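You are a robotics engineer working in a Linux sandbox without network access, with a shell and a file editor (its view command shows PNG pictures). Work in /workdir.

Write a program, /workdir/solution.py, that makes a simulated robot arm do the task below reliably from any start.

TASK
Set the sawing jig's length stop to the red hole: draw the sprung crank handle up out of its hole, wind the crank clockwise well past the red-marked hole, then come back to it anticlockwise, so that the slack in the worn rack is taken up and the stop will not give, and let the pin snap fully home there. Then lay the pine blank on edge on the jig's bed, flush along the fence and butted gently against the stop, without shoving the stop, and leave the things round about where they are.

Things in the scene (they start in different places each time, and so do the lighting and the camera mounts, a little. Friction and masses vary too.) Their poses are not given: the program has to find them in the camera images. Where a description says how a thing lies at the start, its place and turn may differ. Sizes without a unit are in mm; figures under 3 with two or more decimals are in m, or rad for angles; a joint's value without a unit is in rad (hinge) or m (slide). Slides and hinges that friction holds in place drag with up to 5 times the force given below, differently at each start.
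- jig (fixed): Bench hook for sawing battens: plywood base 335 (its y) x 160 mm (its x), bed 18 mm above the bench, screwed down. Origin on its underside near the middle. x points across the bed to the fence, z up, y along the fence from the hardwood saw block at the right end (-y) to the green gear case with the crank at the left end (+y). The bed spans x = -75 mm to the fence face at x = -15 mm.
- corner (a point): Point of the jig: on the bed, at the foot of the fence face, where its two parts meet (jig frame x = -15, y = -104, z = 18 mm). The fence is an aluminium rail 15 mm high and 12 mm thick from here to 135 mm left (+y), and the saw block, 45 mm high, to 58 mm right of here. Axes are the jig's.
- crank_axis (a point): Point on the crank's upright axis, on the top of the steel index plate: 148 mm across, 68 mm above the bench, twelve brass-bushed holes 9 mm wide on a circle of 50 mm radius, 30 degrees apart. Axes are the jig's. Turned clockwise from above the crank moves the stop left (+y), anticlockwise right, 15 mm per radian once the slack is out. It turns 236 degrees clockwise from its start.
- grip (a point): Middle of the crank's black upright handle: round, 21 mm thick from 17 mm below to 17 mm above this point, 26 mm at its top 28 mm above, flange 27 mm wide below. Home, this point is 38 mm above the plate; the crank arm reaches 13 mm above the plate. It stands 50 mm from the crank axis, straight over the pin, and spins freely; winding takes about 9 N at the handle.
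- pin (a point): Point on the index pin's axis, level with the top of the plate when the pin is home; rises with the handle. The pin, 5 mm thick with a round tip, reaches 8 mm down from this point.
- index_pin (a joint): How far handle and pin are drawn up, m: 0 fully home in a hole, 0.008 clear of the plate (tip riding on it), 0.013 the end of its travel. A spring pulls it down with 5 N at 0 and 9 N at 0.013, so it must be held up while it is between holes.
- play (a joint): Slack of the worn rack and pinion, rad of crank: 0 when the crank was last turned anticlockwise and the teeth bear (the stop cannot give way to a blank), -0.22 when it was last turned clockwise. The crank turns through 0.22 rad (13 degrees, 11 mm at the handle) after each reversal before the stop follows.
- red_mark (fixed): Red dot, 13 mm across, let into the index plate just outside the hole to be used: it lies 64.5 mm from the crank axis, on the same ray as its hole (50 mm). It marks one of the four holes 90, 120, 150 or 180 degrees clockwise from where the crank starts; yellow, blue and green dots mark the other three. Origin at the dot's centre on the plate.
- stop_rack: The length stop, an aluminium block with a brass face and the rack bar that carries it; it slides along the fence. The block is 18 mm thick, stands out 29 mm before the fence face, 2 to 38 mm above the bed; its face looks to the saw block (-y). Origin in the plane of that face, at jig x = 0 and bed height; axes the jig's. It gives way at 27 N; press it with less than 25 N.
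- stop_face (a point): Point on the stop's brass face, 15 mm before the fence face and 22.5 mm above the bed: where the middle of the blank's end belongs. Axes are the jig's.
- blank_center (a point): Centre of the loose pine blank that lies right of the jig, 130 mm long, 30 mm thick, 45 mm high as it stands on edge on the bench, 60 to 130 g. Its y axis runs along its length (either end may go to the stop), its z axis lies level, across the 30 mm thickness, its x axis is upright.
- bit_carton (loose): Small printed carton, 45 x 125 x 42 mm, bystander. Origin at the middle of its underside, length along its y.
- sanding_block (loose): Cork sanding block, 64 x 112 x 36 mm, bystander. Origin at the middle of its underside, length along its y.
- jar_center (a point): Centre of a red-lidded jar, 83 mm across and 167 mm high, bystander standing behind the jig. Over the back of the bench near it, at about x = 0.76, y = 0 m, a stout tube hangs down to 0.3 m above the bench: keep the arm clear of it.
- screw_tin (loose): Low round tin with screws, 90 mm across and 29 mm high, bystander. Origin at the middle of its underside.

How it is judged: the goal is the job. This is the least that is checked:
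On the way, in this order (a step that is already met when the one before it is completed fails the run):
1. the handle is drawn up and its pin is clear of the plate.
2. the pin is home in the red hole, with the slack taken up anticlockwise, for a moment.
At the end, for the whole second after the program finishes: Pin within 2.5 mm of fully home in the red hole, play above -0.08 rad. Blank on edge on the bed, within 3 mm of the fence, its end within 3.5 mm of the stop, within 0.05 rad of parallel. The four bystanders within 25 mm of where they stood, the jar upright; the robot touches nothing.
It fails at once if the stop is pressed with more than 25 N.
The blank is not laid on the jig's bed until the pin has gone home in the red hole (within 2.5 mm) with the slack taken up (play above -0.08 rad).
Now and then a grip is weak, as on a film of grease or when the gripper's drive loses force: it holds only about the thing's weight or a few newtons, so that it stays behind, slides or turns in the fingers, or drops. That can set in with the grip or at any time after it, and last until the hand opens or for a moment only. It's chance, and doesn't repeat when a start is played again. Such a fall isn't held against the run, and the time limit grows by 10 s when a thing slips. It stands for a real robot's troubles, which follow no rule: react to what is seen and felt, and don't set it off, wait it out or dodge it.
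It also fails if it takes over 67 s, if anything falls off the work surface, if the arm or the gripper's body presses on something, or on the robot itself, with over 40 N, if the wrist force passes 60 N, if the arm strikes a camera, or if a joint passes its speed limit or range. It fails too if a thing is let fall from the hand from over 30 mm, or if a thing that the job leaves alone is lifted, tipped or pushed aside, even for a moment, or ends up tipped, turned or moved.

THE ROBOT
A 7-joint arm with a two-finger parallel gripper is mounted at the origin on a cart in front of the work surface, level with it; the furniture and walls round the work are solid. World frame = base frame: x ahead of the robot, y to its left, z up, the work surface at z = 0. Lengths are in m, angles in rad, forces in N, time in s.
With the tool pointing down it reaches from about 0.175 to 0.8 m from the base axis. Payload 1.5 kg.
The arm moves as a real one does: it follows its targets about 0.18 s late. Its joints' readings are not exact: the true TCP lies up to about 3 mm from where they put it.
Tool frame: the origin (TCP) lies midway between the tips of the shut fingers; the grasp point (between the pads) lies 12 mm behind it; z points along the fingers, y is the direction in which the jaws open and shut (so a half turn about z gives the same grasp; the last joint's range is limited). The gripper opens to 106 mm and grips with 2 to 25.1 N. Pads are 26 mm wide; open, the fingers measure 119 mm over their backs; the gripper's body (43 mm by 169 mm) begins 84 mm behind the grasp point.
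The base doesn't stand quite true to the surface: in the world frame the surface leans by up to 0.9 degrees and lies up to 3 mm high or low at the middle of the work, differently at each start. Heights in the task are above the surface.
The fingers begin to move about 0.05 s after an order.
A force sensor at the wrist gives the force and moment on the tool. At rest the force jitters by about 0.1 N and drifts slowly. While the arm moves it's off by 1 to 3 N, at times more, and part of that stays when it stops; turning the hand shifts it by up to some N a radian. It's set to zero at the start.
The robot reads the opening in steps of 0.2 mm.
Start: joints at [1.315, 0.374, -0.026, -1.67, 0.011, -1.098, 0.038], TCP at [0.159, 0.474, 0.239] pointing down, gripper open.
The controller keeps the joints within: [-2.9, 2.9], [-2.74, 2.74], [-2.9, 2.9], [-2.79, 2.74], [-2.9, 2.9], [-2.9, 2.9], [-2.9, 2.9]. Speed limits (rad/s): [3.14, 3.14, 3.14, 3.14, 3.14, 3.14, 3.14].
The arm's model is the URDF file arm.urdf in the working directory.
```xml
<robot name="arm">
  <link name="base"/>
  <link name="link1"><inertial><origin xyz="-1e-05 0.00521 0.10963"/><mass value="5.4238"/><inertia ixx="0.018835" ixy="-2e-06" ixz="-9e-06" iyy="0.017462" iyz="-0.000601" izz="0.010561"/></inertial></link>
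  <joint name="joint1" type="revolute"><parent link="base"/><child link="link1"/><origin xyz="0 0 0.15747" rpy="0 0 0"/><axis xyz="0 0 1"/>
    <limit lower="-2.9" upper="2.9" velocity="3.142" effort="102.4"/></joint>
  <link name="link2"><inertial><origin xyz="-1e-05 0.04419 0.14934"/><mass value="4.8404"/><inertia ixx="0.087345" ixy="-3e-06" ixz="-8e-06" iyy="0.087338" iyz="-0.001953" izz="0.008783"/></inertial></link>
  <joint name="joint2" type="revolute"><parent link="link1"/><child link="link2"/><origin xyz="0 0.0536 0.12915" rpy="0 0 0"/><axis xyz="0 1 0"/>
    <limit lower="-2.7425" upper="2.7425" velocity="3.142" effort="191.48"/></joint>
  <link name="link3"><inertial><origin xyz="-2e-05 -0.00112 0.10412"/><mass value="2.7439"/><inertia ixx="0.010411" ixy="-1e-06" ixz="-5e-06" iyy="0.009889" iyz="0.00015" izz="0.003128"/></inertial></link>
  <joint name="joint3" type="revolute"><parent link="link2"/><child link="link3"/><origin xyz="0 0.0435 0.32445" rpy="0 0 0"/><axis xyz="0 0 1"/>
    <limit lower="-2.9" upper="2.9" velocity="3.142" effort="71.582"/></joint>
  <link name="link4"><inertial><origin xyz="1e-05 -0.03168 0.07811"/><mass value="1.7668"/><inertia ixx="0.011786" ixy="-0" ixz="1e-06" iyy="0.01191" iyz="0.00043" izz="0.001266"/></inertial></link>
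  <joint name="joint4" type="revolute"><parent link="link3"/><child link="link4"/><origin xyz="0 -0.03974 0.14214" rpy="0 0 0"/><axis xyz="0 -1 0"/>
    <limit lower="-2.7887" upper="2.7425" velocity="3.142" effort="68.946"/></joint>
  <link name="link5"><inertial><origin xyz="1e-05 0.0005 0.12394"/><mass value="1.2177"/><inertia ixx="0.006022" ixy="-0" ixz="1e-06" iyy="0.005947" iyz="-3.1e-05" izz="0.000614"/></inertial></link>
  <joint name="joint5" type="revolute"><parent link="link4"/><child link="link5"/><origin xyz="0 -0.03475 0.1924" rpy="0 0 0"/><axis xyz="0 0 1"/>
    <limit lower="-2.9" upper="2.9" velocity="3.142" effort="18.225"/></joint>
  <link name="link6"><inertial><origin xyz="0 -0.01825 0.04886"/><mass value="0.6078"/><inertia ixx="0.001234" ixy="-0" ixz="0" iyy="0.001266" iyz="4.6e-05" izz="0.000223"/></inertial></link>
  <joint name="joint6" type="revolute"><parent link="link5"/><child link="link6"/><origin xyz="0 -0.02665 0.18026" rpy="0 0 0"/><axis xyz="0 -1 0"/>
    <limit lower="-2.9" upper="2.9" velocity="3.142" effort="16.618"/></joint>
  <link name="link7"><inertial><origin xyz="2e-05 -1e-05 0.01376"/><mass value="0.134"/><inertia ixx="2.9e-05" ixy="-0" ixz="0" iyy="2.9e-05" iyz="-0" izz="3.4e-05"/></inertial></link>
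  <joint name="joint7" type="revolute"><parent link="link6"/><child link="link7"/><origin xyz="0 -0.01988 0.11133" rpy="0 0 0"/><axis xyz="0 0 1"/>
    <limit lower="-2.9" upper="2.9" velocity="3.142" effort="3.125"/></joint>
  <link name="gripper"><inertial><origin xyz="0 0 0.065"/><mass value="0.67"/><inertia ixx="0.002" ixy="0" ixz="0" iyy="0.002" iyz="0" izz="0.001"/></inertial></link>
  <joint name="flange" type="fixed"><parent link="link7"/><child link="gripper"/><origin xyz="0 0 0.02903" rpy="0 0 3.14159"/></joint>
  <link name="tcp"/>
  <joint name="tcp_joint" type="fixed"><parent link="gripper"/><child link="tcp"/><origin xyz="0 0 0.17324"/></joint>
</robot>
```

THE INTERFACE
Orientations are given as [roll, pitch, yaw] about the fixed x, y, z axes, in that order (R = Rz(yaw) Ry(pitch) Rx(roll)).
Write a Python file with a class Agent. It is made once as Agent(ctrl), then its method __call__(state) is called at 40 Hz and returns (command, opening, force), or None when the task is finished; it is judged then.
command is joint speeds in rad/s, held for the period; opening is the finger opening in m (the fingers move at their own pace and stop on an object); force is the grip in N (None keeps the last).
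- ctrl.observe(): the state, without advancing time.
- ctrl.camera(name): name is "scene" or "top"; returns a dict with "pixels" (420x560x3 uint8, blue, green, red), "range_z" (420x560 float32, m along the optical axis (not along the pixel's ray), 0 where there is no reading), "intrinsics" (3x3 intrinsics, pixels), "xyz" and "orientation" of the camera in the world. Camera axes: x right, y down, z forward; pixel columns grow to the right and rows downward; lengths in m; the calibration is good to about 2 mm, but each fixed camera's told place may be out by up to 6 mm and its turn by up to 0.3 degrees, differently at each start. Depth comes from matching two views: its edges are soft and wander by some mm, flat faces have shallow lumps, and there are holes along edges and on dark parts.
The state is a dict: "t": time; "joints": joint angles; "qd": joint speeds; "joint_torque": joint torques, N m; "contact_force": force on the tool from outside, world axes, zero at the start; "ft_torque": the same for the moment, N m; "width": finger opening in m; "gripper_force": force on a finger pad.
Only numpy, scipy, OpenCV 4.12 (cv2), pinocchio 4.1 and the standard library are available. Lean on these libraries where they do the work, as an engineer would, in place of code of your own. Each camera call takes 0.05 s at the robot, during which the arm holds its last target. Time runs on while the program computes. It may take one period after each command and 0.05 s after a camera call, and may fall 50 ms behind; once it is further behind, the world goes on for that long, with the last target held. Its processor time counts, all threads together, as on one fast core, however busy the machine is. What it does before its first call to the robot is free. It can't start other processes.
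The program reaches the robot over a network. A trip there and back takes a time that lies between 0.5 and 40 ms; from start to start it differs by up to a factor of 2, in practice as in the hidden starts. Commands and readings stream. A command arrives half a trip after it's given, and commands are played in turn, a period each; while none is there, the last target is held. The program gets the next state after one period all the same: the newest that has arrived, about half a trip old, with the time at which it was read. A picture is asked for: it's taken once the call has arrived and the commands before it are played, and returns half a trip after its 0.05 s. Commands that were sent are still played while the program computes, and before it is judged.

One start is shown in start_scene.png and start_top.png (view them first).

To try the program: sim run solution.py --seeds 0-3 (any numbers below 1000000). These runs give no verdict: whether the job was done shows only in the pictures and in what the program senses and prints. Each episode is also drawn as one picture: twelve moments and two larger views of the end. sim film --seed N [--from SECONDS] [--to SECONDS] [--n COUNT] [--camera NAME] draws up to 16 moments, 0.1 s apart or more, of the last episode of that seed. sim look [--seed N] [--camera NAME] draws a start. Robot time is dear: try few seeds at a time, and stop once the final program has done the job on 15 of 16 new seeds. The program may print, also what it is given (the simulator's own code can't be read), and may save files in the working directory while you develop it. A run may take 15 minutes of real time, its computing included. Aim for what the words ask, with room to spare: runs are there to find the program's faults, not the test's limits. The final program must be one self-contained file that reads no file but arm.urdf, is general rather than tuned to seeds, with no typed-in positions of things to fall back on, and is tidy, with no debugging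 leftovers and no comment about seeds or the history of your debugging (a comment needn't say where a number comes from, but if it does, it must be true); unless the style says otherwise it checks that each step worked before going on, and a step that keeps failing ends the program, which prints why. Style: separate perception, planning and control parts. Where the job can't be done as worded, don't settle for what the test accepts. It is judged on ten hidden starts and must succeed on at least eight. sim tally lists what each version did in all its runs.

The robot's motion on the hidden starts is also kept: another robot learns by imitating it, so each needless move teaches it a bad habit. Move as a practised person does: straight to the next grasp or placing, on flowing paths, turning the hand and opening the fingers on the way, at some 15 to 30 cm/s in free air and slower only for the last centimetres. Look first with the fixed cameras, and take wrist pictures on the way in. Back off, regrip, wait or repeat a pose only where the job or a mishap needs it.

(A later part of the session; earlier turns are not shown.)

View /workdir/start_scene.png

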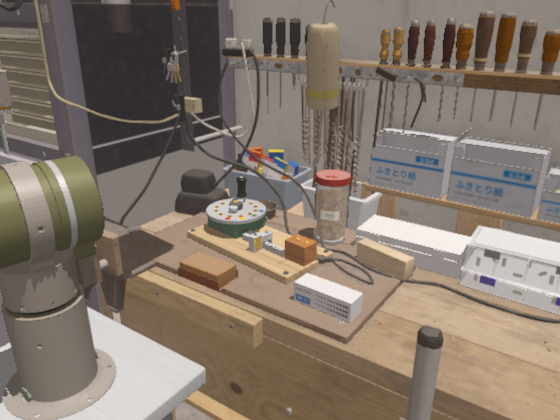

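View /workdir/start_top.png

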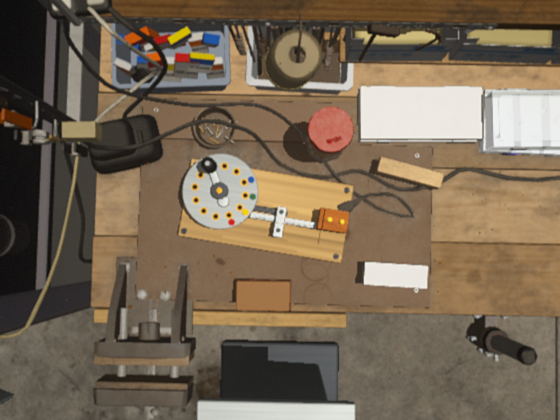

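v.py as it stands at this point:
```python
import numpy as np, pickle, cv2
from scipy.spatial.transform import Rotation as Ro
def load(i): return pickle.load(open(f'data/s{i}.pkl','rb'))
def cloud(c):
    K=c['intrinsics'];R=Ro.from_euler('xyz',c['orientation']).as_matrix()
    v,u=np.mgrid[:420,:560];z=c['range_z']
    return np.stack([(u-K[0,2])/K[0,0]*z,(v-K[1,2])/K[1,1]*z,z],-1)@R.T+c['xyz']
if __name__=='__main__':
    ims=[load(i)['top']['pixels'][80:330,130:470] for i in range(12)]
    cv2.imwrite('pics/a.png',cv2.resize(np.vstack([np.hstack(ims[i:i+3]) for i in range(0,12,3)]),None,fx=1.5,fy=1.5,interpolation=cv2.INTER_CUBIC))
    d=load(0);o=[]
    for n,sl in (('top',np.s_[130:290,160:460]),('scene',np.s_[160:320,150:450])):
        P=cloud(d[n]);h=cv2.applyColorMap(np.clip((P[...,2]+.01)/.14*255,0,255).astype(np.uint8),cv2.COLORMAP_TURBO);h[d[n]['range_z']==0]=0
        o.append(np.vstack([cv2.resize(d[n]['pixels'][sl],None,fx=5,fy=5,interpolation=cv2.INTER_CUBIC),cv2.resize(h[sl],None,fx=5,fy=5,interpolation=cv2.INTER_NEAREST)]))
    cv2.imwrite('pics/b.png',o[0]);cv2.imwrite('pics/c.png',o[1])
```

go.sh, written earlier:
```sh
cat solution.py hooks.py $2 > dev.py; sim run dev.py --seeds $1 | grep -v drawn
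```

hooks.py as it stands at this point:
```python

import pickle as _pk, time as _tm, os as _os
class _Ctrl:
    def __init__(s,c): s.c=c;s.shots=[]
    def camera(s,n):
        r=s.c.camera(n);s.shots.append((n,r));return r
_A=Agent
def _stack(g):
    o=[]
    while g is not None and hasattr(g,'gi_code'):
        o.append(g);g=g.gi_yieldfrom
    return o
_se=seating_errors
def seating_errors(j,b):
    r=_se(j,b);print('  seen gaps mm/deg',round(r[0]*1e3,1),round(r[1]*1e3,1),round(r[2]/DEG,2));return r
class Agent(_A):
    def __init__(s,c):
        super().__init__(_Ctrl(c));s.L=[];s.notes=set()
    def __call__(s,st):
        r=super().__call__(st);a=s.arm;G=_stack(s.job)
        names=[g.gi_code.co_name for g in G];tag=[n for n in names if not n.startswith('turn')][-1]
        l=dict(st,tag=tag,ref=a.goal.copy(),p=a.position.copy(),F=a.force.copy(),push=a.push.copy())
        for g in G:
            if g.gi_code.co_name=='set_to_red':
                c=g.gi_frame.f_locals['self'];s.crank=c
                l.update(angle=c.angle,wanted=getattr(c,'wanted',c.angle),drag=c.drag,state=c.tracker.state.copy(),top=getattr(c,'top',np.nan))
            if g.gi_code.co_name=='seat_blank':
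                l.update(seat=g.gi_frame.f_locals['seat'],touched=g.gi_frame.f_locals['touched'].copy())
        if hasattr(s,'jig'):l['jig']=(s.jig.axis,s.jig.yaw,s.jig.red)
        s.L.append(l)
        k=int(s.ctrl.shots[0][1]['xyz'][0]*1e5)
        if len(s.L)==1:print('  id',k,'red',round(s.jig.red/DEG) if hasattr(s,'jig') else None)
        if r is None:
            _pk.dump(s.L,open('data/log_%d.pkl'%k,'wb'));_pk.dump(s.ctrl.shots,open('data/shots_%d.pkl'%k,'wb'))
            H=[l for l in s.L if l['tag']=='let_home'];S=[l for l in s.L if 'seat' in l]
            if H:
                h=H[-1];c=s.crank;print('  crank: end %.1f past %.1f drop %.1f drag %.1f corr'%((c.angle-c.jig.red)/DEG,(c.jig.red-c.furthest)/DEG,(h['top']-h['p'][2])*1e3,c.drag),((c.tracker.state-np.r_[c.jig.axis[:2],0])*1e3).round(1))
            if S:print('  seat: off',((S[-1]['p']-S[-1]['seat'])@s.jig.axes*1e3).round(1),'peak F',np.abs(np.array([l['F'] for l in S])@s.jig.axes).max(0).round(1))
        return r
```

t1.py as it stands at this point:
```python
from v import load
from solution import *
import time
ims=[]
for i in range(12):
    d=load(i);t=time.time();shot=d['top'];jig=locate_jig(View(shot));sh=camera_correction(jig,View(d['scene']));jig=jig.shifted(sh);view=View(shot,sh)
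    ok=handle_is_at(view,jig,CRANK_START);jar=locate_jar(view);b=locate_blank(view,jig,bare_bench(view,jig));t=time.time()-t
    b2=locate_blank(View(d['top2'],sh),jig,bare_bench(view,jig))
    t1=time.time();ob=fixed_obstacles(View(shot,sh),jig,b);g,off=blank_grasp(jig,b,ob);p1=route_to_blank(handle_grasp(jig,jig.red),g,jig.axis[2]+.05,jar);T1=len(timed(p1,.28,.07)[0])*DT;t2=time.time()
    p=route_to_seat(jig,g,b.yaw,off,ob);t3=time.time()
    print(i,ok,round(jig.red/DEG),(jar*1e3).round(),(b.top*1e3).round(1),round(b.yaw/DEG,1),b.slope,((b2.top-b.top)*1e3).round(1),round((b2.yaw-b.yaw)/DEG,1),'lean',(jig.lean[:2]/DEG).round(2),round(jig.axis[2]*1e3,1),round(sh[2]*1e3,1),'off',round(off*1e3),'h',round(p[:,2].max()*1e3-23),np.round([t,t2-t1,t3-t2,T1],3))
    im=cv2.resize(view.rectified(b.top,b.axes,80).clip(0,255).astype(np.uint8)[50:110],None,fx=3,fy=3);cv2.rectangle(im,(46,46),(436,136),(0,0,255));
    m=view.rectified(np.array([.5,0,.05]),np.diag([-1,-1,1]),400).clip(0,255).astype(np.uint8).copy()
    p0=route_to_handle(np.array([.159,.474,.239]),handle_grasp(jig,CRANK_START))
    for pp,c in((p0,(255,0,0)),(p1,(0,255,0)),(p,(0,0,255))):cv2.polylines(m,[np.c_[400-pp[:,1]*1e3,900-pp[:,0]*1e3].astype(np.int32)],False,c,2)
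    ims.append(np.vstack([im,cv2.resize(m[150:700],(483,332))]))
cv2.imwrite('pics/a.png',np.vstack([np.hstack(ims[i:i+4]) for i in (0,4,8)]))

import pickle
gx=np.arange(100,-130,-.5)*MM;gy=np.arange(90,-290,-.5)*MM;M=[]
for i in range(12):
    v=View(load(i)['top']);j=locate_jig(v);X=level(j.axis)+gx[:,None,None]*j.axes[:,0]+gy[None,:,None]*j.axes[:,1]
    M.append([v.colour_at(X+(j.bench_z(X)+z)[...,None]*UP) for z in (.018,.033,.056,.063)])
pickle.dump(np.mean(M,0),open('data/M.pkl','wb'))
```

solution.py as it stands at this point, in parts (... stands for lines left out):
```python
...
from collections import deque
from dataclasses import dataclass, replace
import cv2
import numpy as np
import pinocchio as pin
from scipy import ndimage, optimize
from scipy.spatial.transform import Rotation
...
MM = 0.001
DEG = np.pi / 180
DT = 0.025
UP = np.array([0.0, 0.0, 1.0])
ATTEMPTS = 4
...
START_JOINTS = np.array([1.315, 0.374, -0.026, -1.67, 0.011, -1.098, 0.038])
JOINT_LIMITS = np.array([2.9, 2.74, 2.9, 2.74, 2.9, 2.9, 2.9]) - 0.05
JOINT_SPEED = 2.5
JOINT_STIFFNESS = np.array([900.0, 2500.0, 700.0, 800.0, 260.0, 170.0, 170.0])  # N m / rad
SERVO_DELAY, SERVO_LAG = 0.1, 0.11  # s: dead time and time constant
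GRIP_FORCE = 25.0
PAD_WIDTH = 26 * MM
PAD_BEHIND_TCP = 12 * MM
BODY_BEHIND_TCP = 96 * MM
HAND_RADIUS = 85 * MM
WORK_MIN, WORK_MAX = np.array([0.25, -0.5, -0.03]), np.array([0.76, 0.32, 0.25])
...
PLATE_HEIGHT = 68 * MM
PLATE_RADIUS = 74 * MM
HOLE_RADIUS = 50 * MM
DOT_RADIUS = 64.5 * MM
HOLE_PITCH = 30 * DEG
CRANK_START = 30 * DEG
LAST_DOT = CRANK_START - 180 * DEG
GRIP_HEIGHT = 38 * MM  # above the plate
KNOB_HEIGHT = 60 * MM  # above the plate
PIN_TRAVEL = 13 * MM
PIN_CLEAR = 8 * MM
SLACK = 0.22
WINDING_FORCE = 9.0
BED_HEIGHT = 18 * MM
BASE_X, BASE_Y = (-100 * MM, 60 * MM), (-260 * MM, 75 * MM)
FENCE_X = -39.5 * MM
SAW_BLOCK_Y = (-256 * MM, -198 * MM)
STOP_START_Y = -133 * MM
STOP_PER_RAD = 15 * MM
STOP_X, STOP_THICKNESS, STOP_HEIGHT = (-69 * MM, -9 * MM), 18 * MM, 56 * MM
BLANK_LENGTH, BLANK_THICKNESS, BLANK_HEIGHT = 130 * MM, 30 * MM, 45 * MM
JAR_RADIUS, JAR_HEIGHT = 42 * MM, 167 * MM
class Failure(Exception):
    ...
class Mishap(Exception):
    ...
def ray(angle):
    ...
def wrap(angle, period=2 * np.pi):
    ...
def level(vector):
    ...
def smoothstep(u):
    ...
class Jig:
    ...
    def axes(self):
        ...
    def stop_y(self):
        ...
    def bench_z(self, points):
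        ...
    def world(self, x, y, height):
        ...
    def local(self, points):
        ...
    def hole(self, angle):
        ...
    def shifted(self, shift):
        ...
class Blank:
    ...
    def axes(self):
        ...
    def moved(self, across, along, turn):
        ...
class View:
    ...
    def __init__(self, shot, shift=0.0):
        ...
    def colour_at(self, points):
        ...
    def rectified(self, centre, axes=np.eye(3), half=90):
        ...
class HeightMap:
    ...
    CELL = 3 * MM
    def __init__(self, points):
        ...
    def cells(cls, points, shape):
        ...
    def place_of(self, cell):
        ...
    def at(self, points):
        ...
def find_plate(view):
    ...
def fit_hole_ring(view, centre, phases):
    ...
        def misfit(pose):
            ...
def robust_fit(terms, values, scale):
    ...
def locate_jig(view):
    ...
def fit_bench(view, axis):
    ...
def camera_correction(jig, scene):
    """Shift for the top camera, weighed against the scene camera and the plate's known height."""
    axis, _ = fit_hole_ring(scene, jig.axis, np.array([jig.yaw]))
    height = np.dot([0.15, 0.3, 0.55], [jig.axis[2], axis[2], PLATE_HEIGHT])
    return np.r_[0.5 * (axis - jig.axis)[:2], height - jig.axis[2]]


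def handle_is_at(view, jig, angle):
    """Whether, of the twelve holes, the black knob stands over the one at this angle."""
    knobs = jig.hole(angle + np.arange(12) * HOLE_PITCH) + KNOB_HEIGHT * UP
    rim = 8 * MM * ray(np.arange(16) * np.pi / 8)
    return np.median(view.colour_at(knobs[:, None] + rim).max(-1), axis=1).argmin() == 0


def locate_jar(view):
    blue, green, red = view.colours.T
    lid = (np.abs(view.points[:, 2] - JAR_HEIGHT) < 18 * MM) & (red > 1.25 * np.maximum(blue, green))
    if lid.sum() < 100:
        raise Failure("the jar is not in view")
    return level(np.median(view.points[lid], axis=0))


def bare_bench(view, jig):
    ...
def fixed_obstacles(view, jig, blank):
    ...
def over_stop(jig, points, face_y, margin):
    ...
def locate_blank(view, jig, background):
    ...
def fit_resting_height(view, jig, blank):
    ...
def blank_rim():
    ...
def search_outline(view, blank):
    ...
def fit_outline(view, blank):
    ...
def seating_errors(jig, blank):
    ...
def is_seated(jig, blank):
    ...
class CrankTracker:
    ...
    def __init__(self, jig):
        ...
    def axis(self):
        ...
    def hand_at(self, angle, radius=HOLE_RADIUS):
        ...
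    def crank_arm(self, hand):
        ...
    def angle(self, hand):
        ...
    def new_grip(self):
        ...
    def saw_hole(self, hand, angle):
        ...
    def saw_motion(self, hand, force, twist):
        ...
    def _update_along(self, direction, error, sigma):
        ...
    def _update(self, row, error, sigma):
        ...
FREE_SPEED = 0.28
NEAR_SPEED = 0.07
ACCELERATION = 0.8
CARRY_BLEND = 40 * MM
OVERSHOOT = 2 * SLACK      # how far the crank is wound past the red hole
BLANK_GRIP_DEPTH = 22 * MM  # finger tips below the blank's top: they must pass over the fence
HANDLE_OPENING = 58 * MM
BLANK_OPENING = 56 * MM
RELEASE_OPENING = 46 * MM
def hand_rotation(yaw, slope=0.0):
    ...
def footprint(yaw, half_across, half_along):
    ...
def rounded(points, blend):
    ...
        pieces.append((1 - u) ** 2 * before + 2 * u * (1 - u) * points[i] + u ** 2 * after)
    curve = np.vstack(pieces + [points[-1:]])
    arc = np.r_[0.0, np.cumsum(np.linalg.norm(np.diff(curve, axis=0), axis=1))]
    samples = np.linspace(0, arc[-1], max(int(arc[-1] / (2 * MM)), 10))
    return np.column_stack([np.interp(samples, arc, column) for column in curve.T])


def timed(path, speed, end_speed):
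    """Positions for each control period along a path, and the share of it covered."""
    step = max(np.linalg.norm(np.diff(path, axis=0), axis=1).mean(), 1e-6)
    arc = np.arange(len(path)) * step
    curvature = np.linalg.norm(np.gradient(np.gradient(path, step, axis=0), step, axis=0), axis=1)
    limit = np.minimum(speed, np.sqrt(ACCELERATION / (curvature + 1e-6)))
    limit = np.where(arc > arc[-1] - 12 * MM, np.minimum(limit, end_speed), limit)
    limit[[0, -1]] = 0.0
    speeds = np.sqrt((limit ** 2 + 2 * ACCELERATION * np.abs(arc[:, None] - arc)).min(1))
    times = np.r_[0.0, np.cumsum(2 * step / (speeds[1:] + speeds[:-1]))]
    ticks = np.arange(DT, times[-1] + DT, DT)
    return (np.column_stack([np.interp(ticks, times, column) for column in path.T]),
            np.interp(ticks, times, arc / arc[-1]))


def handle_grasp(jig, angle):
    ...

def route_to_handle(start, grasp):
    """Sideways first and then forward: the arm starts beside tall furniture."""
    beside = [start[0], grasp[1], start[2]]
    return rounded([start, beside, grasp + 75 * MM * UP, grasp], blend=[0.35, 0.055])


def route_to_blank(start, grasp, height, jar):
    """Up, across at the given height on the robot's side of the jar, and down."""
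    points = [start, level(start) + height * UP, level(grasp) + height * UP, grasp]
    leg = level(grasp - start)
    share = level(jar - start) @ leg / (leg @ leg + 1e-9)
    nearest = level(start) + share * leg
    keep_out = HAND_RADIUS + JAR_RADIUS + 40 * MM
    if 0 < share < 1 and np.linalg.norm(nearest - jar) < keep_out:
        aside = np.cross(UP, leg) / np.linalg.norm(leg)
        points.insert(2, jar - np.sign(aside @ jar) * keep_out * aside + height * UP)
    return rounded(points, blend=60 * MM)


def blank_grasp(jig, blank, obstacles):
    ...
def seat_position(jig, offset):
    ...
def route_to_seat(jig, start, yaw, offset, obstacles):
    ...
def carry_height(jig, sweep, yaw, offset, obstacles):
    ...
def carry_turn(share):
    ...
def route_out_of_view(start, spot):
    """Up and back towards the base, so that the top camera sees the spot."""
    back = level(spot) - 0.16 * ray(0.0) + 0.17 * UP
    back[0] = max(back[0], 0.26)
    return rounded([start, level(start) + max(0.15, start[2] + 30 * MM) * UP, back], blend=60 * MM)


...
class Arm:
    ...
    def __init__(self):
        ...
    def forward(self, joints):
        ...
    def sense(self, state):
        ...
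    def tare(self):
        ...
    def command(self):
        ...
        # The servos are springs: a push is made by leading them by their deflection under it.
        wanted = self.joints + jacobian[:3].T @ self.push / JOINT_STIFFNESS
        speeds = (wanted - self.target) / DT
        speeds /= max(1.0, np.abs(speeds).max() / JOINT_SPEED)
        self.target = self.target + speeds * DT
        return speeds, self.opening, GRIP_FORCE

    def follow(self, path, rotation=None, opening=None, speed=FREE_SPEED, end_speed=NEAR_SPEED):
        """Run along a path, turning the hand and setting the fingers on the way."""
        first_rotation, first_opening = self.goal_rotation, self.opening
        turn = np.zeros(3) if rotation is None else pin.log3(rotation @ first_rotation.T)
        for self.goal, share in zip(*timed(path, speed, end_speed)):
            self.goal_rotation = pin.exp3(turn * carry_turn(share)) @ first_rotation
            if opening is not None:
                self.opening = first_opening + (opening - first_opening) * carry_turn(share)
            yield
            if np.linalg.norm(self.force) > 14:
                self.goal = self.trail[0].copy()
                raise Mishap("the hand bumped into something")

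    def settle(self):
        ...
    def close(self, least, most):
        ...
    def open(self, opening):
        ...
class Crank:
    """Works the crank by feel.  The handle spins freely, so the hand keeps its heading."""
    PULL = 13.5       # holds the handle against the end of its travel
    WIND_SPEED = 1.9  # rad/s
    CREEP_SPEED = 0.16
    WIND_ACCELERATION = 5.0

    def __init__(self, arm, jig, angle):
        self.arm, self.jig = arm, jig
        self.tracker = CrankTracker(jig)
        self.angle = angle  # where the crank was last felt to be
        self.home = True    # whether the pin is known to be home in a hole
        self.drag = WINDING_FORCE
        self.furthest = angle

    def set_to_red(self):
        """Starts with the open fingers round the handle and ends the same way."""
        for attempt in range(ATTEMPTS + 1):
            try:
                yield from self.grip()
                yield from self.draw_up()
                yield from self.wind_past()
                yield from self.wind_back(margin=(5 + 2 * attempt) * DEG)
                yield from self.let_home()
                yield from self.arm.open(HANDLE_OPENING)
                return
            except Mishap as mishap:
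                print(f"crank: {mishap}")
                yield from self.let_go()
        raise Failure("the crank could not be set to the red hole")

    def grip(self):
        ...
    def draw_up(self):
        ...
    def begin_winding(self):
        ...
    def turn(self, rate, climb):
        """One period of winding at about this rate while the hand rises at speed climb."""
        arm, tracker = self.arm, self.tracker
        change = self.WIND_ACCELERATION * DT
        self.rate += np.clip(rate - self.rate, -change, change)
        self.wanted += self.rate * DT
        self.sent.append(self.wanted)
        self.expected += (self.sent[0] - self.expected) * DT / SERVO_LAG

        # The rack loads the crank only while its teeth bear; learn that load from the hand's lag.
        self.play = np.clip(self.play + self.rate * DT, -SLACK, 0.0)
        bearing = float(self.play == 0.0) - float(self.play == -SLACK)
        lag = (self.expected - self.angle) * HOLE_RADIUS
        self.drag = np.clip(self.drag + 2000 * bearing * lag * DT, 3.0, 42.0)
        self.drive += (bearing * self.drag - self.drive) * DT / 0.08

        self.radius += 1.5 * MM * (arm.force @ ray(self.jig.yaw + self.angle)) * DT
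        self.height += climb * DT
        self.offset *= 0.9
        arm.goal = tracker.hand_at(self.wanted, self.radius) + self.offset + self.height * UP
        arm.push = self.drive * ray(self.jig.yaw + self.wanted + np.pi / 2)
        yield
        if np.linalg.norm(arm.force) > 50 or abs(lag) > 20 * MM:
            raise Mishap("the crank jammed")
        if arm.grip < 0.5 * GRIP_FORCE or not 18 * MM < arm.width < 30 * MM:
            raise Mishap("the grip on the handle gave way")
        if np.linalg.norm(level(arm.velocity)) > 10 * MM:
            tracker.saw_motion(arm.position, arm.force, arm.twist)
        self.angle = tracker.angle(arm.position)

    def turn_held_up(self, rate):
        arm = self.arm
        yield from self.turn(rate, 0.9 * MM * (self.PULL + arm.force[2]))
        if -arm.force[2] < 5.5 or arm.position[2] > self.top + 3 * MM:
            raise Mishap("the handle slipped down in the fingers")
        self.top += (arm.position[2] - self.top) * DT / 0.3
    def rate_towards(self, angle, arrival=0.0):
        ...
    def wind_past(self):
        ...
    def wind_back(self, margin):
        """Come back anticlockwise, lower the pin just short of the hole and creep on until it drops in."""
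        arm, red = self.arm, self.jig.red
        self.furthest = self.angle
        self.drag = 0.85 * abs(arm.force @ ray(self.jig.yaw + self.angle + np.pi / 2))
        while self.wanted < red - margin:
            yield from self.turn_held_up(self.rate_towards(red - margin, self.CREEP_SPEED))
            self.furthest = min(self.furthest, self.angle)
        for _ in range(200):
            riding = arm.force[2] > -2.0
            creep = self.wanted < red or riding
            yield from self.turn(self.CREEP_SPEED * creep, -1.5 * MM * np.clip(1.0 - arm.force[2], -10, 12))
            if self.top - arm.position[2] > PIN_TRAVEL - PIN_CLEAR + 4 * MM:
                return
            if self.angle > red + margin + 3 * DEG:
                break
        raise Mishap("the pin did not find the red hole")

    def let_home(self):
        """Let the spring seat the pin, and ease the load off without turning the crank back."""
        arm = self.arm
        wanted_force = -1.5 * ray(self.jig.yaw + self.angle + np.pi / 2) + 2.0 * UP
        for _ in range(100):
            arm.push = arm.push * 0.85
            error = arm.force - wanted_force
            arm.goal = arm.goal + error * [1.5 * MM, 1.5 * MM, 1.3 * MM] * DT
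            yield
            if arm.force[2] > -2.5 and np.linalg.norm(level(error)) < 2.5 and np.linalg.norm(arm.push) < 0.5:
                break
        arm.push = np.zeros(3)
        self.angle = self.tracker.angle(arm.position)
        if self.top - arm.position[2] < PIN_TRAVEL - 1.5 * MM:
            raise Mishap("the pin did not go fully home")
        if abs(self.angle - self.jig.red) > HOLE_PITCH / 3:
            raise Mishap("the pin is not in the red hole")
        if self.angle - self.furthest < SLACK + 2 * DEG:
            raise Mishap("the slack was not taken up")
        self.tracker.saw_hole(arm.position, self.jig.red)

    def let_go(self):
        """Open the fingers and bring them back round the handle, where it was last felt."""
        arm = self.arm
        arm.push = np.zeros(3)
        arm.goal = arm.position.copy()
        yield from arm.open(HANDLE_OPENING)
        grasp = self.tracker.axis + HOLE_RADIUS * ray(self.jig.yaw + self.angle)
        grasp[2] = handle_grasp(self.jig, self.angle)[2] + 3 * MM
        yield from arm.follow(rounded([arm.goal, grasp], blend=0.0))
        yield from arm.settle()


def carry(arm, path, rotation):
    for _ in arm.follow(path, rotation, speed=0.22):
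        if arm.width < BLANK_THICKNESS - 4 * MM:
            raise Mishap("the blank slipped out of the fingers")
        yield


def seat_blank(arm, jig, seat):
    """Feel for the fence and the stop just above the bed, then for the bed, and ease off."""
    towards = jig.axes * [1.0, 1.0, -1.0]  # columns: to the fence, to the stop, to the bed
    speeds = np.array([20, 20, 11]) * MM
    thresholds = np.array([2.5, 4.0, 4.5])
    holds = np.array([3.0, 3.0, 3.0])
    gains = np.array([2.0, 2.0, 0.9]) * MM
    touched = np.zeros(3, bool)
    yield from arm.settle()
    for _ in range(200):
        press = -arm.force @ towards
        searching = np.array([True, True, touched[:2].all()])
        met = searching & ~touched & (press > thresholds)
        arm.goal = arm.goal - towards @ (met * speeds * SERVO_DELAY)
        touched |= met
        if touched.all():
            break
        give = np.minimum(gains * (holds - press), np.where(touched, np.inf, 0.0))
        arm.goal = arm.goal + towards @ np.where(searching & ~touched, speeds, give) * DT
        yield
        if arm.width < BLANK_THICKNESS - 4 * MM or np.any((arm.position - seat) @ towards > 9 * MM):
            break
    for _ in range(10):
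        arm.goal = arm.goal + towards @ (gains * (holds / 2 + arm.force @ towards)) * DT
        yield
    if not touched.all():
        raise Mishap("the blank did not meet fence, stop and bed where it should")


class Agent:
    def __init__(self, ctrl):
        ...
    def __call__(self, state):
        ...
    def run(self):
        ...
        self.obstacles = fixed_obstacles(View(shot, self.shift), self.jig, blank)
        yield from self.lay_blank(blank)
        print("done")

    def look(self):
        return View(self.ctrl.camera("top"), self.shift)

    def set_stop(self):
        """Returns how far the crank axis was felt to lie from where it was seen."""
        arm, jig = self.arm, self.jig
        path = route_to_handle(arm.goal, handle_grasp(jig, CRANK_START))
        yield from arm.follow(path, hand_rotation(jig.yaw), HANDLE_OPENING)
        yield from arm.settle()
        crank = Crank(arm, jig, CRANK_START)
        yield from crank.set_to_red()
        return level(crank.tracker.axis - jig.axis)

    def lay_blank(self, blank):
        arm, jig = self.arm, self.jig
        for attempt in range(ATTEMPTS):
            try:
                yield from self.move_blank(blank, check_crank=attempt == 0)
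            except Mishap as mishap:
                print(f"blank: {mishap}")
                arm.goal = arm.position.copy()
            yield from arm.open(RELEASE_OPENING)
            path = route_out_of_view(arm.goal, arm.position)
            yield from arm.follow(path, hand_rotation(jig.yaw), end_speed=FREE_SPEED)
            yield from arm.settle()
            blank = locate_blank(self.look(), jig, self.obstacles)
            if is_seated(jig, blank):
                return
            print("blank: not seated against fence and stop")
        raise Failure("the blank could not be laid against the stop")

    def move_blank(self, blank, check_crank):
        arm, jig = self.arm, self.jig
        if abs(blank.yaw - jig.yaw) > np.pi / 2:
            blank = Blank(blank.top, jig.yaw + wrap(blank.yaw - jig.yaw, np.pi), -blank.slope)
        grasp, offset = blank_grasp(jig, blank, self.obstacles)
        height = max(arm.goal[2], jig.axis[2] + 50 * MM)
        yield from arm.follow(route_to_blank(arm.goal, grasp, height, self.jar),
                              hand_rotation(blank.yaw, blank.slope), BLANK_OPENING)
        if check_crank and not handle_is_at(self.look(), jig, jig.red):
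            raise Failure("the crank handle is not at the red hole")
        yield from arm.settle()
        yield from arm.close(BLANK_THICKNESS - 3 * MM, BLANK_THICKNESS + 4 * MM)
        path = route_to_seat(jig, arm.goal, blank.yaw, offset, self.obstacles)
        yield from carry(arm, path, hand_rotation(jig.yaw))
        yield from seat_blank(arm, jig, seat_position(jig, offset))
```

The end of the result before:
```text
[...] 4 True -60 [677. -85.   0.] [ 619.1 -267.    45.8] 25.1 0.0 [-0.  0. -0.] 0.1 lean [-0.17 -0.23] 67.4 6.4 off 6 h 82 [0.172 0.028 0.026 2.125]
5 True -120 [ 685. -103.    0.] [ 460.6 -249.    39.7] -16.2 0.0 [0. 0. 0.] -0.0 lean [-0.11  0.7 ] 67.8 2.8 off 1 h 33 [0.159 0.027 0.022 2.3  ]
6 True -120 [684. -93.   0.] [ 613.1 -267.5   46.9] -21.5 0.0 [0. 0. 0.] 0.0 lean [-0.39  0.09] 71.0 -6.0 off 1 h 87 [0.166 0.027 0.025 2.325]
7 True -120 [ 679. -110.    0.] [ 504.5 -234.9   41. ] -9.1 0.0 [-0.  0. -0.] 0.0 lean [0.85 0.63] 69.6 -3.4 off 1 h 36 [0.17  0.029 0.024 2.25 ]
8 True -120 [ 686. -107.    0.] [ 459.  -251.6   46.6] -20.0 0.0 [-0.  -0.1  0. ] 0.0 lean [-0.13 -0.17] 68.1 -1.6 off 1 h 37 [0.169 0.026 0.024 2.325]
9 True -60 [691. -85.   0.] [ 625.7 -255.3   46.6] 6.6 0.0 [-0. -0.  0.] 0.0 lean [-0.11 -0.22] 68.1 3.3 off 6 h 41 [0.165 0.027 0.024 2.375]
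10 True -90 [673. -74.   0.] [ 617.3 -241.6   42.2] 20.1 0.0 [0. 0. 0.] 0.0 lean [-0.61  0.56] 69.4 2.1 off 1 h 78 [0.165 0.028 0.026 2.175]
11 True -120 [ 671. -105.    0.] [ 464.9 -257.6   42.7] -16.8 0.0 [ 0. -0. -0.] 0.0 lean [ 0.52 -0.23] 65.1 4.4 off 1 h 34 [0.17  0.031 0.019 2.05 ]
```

```bash
cd /workdir; python3 - <<'E'
s=open('solution.py').read()
def R(a,b,n=1):
    global s
    assert s.count(a)>=1,a
    s=s.replace(a,b)
a=s.index('def handle_is_at');b=s.index("def locate_jar")
s=s[:a]+'''def handle_angle(view, jig):
    """Crank angle, from where on its circle the black knob is seen."""
    angles = CRANK_START + np.arange(10, -246, -2) * DEG
    rim = 9 * MM * ray(np.arange(16) * np.pi / 8)
    brightness = view.colour_at(jig.hole(angles)[:, None] + KNOB_HEIGHT * UP + rim).max(-1).mean(1)
    return angles[ndimage.gaussian_filter1d(brightness, 1.5).argmin()]


def handle_is_at(view, jig, angle):
    return abs(handle_angle(view, jig) - angle) < HOLE_PITCH / 2


'''+s[b:]
# paths
R("def timed(path, speed, end_speed):","def timed(path, speed, end_speed, end_length):")
R("arc > arc[-1] - 12 * MM","arc > arc[-1] - end_length")
R("speed=FREE_SPEED, end_speed=NEAR_SPEED):","speed=FREE_SPEED, end_speed=NEAR_SPEED,\n               end_length=12 * MM):")
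R("for self.goal, share in zip(*timed(path, speed, end_speed)):\n","for tick, (point, share) in enumerate(zip(*timed(path, speed, end_speed, end_length))):\n            self.goal = point\n")
R("if np.linalg.norm(self.force) > 14:","if tick * DT > SERVO_DELAY + 2 * SERVO_LAG and np.linalg.norm(self.force) > 12:")
R('''def route_to_blank(start, grasp, height, jar):
    """Up, across at the given height on the robot's side of the jar, and down."""
''','''def route_to_blank(jig, start, grasp, jar):
    """Up, across above the crank handle on the robot's side of the jar, and down."""
    height = max(start[2], jig.axis[2] + KNOB_HEIGHT + 15 * MM)
''')
R("level(spot) - 0.16 * ray(0.0)","level(spot) - 0.16 * ray(0.0)")
# crank
R('''    def __init__(self, arm, jig, angle):
        self.arm, self.jig = arm, jig''','''    def __init__(self, arm, jig, angle, home):
        self.arm, self.jig = arm, jig''')
R('''        self.home = True    # whether the pin is known to be home in a hole
        self.drag = WINDING_FORCE
        self.furthest = angle
''','''        self.home = home    # whether the pin is known to be home in a hole
        self.load = WINDING_FORCE  # winding force as measured
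        self.drag = WINDING_FORCE  # push that keeps the hand on time against it
''')
R('''        for attempt in range(ATTEMPTS + 1):
            try:
                yield from self.grip()
''','''        for attempt in range(ATTEMPTS):
            try:
                yield from self.grip()
''')
R('''                print(f"crank: {mishap}")
                yield from self.let_go()
''','''                if self.arm.width < 18 * MM:
                    raise Mishap("the handle is not between the fingers") from mishap
                print(f"crank: {mishap}")
                yield from self.let_go()
''')
R("self.drag = 0.85 * abs(arm.force @ ray(self.jig.yaw + self.angle + np.pi / 2))","self.drag = 0.8 * self.load")
R('''        self.rate += np.clip(rate - self.rate, -change, change)
''','''        lag = (self.expected - self.angle) * HOLE_RADIUS
        rate *= np.clip(2 - lag * np.sign(rate) / (6 * MM), 0.0, 1.0)  # wait for a stiff crank
        self.rate += np.clip(rate - self.rate, -change, change)
''')
R("        lag = (self.expected - self.angle) * HOLE_RADIUS\n        self.drag =","        self.drag =")
R("abs(lag) > 20 * MM","abs(lag) > 25 * MM")
R('''        arm.push = self.drive * ray(self.jig.yaw + self.wanted + np.pi / 2)
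''','''        arm.push = self.drive * self.tangent(self.wanted)
''')
R('''            tracker.saw_motion(arm.position, arm.force, arm.twist)
        self.angle = tracker.angle(arm.position)
''','''            tracker.saw_motion(arm.position, arm.force, arm.twist)
            if bearing < 0:
                self.load += (arm.force @ self.tangent(self.angle) - self.load) * DT / 0.3
        self.angle = tracker.angle(arm.position)

    def tangent(self, angle):
        """The anticlockwise direction at a crank angle."""
        return ray(self.jig.yaw + angle + np.pi / 2)
''')
R("-1.5 * ray(self.jig.yaw + self.angle + np.pi / 2)","-1.5 * self.tangent(self.angle)")
R('''        while self.wanted < red - margin:
            yield from self.turn_held_up(self.rate_towards(red - margin, self.CREEP_SPEED))
''','''        for _ in range(120):
            if self.wanted >= red - margin:
                break
            yield from self.turn_held_up(self.rate_towards(red - margin, self.CREEP_SPEED))
''')
R('''        arm.goal = arm.position.copy()
        yield from arm.open(HANDLE_OPENING)
''','''        arm.goal = arm.position.copy()
        yield from arm.open(HANDLE_OPENING + 14 * MM)
''')
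a=s.index('def carry(');b=s.index("def seat_blank")
s=s[:a]+'''def holds_blank(arm):
    return arm.width > BLANK_THICKNESS - 4 * MM


def carry_blank(arm, path, rotation):
    """Carry the blank along the path.  If that goes wrong with it still in hand, put it back."""
    first_rotation = arm.goal_rotation
    try:
        for _ in arm.follow(path, rotation, speed=0.22, end_speed=0.05, end_length=16 * MM):
            if not holds_blank(arm):
                raise Mishap("the blank slipped out of the fingers")
            if arm.grip < 0.5 * GRIP_FORCE and np.linalg.norm(level(arm.position - path[0])) < 10 * MM:
                raise Mishap("the grip on the blank gave way")
            yield
    except Mishap:
        if holds_blank(arm) and np.linalg.norm(arm.position - path[-1]) > 20 * MM:
            reached = np.linalg.norm(path - arm.goal, axis=1).argmin()
            back = rounded([arm.goal, *path[reached::-5][1:], path[0]], blend=2 * MM)
            for _ in arm.follow(back, first_rotation, speed=0.15, end_speed=0.04, end_length=25 * MM):
                if not holds_blank(arm):
                    break
                yield
            yield from arm.settle()
        raise


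'''+s[b:]
R("if arm.width < BLANK_THICKNESS - 4 * MM or np.any","if not holds_blank(arm) or np.any")
R("yield from carry(","yield from carry_blank(")
a=s.index('    def set_stop');b=s.index("    def move_blank")
s=s[:a]+'''    def stand_back_and_look(self, spot):
        path = route_out_of_view(self.arm.goal, spot)
        yield from self.arm.follow(path, hand_rotation(self.jig.yaw), end_speed=FREE_SPEED)
        yield from self.arm.settle()
        return self.look()

    def set_stop(self):
        """Returns how far the crank axis was felt to lie from where it was seen."""
        arm, jig = self.arm, self.jig
        angle = CRANK_START
        for attempt in range(ATTEMPTS):
            crank = Crank(arm, jig, angle, home=attempt == 0)
            try:
                path = route_to_handle(arm.goal, handle_grasp(jig, angle))
                yield from arm.follow(path, hand_rotation(jig.yaw), HANDLE_OPENING)
                yield from arm.settle()
                yield from crank.set_to_red()
                return level(crank.tracker.axis - jig.axis)
            except Mishap as mishap:
                print(f"crank: {mishap}")
            arm.push = np.zeros(3)
            yield from arm.open(HANDLE_OPENING)
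            angle = handle_angle((yield from self.stand_back_and_look(jig.axis)), jig)
        raise Failure("the crank handle could not be gripped")

    def lay_blank(self, blank):
        arm, jig = self.arm, self.jig
        for attempt in range(ATTEMPTS):
            try:
                yield from self.move_blank(blank, check_crank=attempt == 0)
            except Mishap as mishap:
                print(f"blank: {mishap}")
            yield from arm.open(max(arm.opening, RELEASE_OPENING))
            view = yield from self.stand_back_and_look(arm.position)
            blank = locate_blank(view, jig, self.obstacles)
            if is_seated(jig, blank):
                return
            print("blank: not yet against fence and stop")
        raise Failure("the blank could not be laid against the stop")

'''+s[b:]
R('''        height = max(arm.goal[2], jig.axis[2] + 50 * MM)
        yield from arm.follow(route_to_blank(arm.goal, grasp, height, self.jar),''','''        yield from arm.follow(route_to_blank(jig, arm.goal, grasp, self.jar),''')
open('solution.py','w').write(s)
E
cat > t4.py <<'E'
import pickle,glob
from solution import *
from v import load
for f in glob.glob('data/shots*'):
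    S=pickle.load(open(f,'rb'));v=View(S[0][1]);j=locate_jig(v);b=locate_blank(v,j,bare_bench(v,j));o=[]
    for sh,a in((S[0][1],CRANK_START),(S[2][1],j.red)):
        w=View(sh);an=CRANK_START+np.arange(10,-246,-2)*DEG;br=w.colour_at(j.hole(an)[:,None]+KNOB_HEIGHT*UP+9*MM*ray(np.arange(16)*np.pi/8)).max(-1).mean(1)
        o+=[round((handle_angle(w,j)-a)/DEG),round(br.min()),round(br[abs(an-a)>.3].min())]
    B,G,Rr=v.colours.T;ra=np.minimum(G,Rr)/(B+.1);on=np.linalg.norm(v.points-b.top,axis=1)<.012;wb=np.linalg.norm(v.points[:,:2]-[.7,-.28],axis=1)<.02
    print(f,o,'blank',np.median(ra[on]).round(2),np.median((G/Rr)[on]).round(2),'white',np.median(ra[wb]).round(2))
E
python3 t4.py
cat > inj.py <<'E'

# test-only fault injection: (tag, ticks into tag, duration ticks or None=until open, mode)
_B=Agent
class Agent(_B):
    def __init__(s,c):
        super().__init__(c);s.n={};s.weak=0;s.plan=None
    def __call__(s,st):
        if s.weak and s.mode=='hide' and st['gripper_force']>0: st=dict(st,gripper_force=25.)
        r=super().__call__(st)
        if r is None:return r
        if s.plan is None:
            s.plan=list(PLAN[int(s.ctrl.shots[0][1]['xyz'][0]*1e5)]);print('  plan',s.plan)
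        tag=s.L[-1]['tag'];s.n[tag]=s.n.get(tag,0)+1
        if s.plan and s.plan[0][0]==tag and s.n[tag]>=s.plan[0][1]:
            _,_,d,s.mode=s.plan.pop(0);s.weak=d or 9999;print('  inject',tag,round(st['t'],2))
        if s.weak:
            s.weak=0 if r[1]>.04 else s.weak-1
            return r[0],(.036 if s.mode=='open' and s.weak else r[1]),2.
        return r
PLAN={46519:[('wind_past',40,None,'hide'),('carry_blank',35,5,'open')],
 48196:[('draw_up',1,None,'hide'),('wind_back',14,None,'hide'),('carry_blank',8,None,'show')],
 44711:[('wind_past',30,4,'hide'),('carry_blank',40,5,'open')],
 44500:[('wind_past',55,None,'show'),('let_home',1,None,'hide'),('carry_blank',52,5,'open')],
 44161:[('wind_back',30,None,'hide'),('seat_blank',5,None,'hide')],
 46424:[('wind_past',60,None,'hide'),('carry_blank',30,3,'open')]}
E
sed -i 's/(c.jig.red-c.furthest)/(c.jig.red-getattr(c,"furthest",0))/' hooks.py; sed -i 's/route_to_blank(handle_grasp(jig,jig.red),g,jig.axis\[2\]+.05,jar)/route_to_blank(jig,handle_grasp(jig,jig.red),g,jar)/;s/.28,.07)/.28,.07,.012)/' t1.py
bash go.sh 0-3 inj.py
```

```text
data/shots_44500.pkl [0, 28, 137, 0, 30, 154] blank 1.34 0.87 white 1.01
data/shots_47908.pkl [0, 24, 144, 0, 22, 140] blank 1.32 1.0 white 0.98
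data/shots_46424.pkl [0, 37, 141, 2, 53, 149] blank 1.32 0.96 white 0.99
data/shots_46519.pkl [-2, 18, 106, 2, 19, 163] blank 1.38 0.87 white 1.02
data/shots_44161.pkl [0, 22, 141, 2, 27, 153] blank 1.39 0.99 white 0.97
data/shots_45612.pkl [0, 20, 116, 0, 26, 134] blank 1.37 0.88 white 1.0
data/shots_48196.pkl [0, 18, 118, 0, 16, 104] blank 1.49 0.86 white 1.05
data/shots_44711.pkl [0, 22, 113, 0, 24, 162] blank 1.41 0.88 white 1.02
data/shots_44747.pkl [0, 24, 138, 2, 27, 150] blank 1.43 0.98 white 0.96
data/shots_45314.pkl [-2, 27, 94, 2, 26, 83] blank 1.32 0.95 white 1.0
seed 0: ran (25.79 s, 0.06 s of it while the program computed)
  peaks (forces smoothed over 0.04 s; joint_speed as a share of its limit): {'wrist_N': 25.55, 'joint_speed': 0.31}
  printed:
      id 46519 red -90
      plan [('wind_past', 40, None, 'hide'), ('carry_blank', 35, 5, 'open')]
      inject wind_past 5.81
    crank: the grip on the handle gave way
      inject carry_blank 15.47
    blank: the blank slipped out of the fingers
      seen gaps mm/deg 29.6 147.8 -2.85
    blank: not yet against fence and stop
      seen gaps mm/deg 1.9 -0.1 -0.76
    done
      crank: end -0.6 past 22.9 drop 14.3 drag 6.5 corr [-2.3  4.7  5. ]
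      seat: off [ 0.3 -4.3  0.2] peak F [6.1 6.8 8.9]
seed 1: ran (31.31 s, 0.1 s of it while the program computed)
  peaks (forces smoothed over 0.04 s; joint_speed as a share of its limit): {'wrist_N': 19.75, 'joint_speed': 0.44}
  printed:
      id 48196 red -60
      plan [('draw_up', 1, None, 'hide'), ('wind_back', 14, None, 'hide'), ('carry_blank', 8, None, 'show')]
      inject draw_up 3.52
    crank: the handle did not come up
      inject wind_back 9.47
    crank: the handle slipped down in the fingers
      inject carry_blank 19.56
    blank: the grip on the blank gave way
      seen gaps mm/deg 149.5 251.2 -25.84
    blank: not yet against fence and stop
      seen gaps mm/deg -0.4 0.8 0.11
    done
      crank: end 1.6 past 23.5 drop 14.5 drag 8.6 corr [0.8 0.  0.4]
      seat: off [-0.2  0.7  0.3] peak F [5.9 5.8 9.4]
seed 2: ran (18.58 s)
  peaks (forces smoothed over 0.04 s; joint_speed as a share of its limit): {'wrist_N': 25.88, 'joint_speed': 0.33}
  printed:
      id 44711 red -90
      plan [('wind_past', 30, 4, 'hide'), ('carry_blank', 40, 5, 'open')]
      inject wind_past 5.53
    crank: the handle slipped down in the fingers
      inject carry_blank 15.46
    blank: the blank slipped out of the fingers
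    stopped: the blank has fallen on its side
      crank: end 3.3 past 23.3 drop 13.2 drag 6.9 corr [-1.3  0.5  9.3]
seed 3: ran (24.72 s)
  peaks (forces smoothed over 0.04 s; joint_speed as a share of its limit): {'wrist_N': 21.03, 'joint_speed': 0.39}
  printed:
      id 44500 red -90
      plan [('wind_past', 55, None, 'show'), ('let_home', 1, None, 'hide'), ('carry_blank', 52, 5, 'open')]
      inject wind_past 5.96
    crank: the grip on the handle gave way
      inject let_home 10.03
      inject carry_blank 15.03
    blank: the hand bumped into something
      seen gaps mm/deg 15.3 28.3 -1.6
    blank: not yet against fence and stop
      seen gaps mm/deg -0.6 -0.3 -0.44
    done
      crank: end 0.3 past 25.3 drop 12.1 drag 8.1 corr [-1.3  3.  -0.8]
      seat: off [ 1.3 -0.9  0.9] peak F [5.7 6.8 9.5]
4 run
/workdir/t4.py:10: RuntimeWarning: divide by zero encountered in divide
  print(f,o,'blank',np.median(ra[on]).round(2),np.median((G/Rr)[on]).round(2),'white',np.median(ra[wb]).round(2))
/workdir/t4.py:10: RuntimeWarning: invalid value encountered in divide
  print(f,o,'blank',np.median(ra[on]).round(2),np.median((G/Rr)[on]).round(2),'white',np.median(ra[wb]).round(2))
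```

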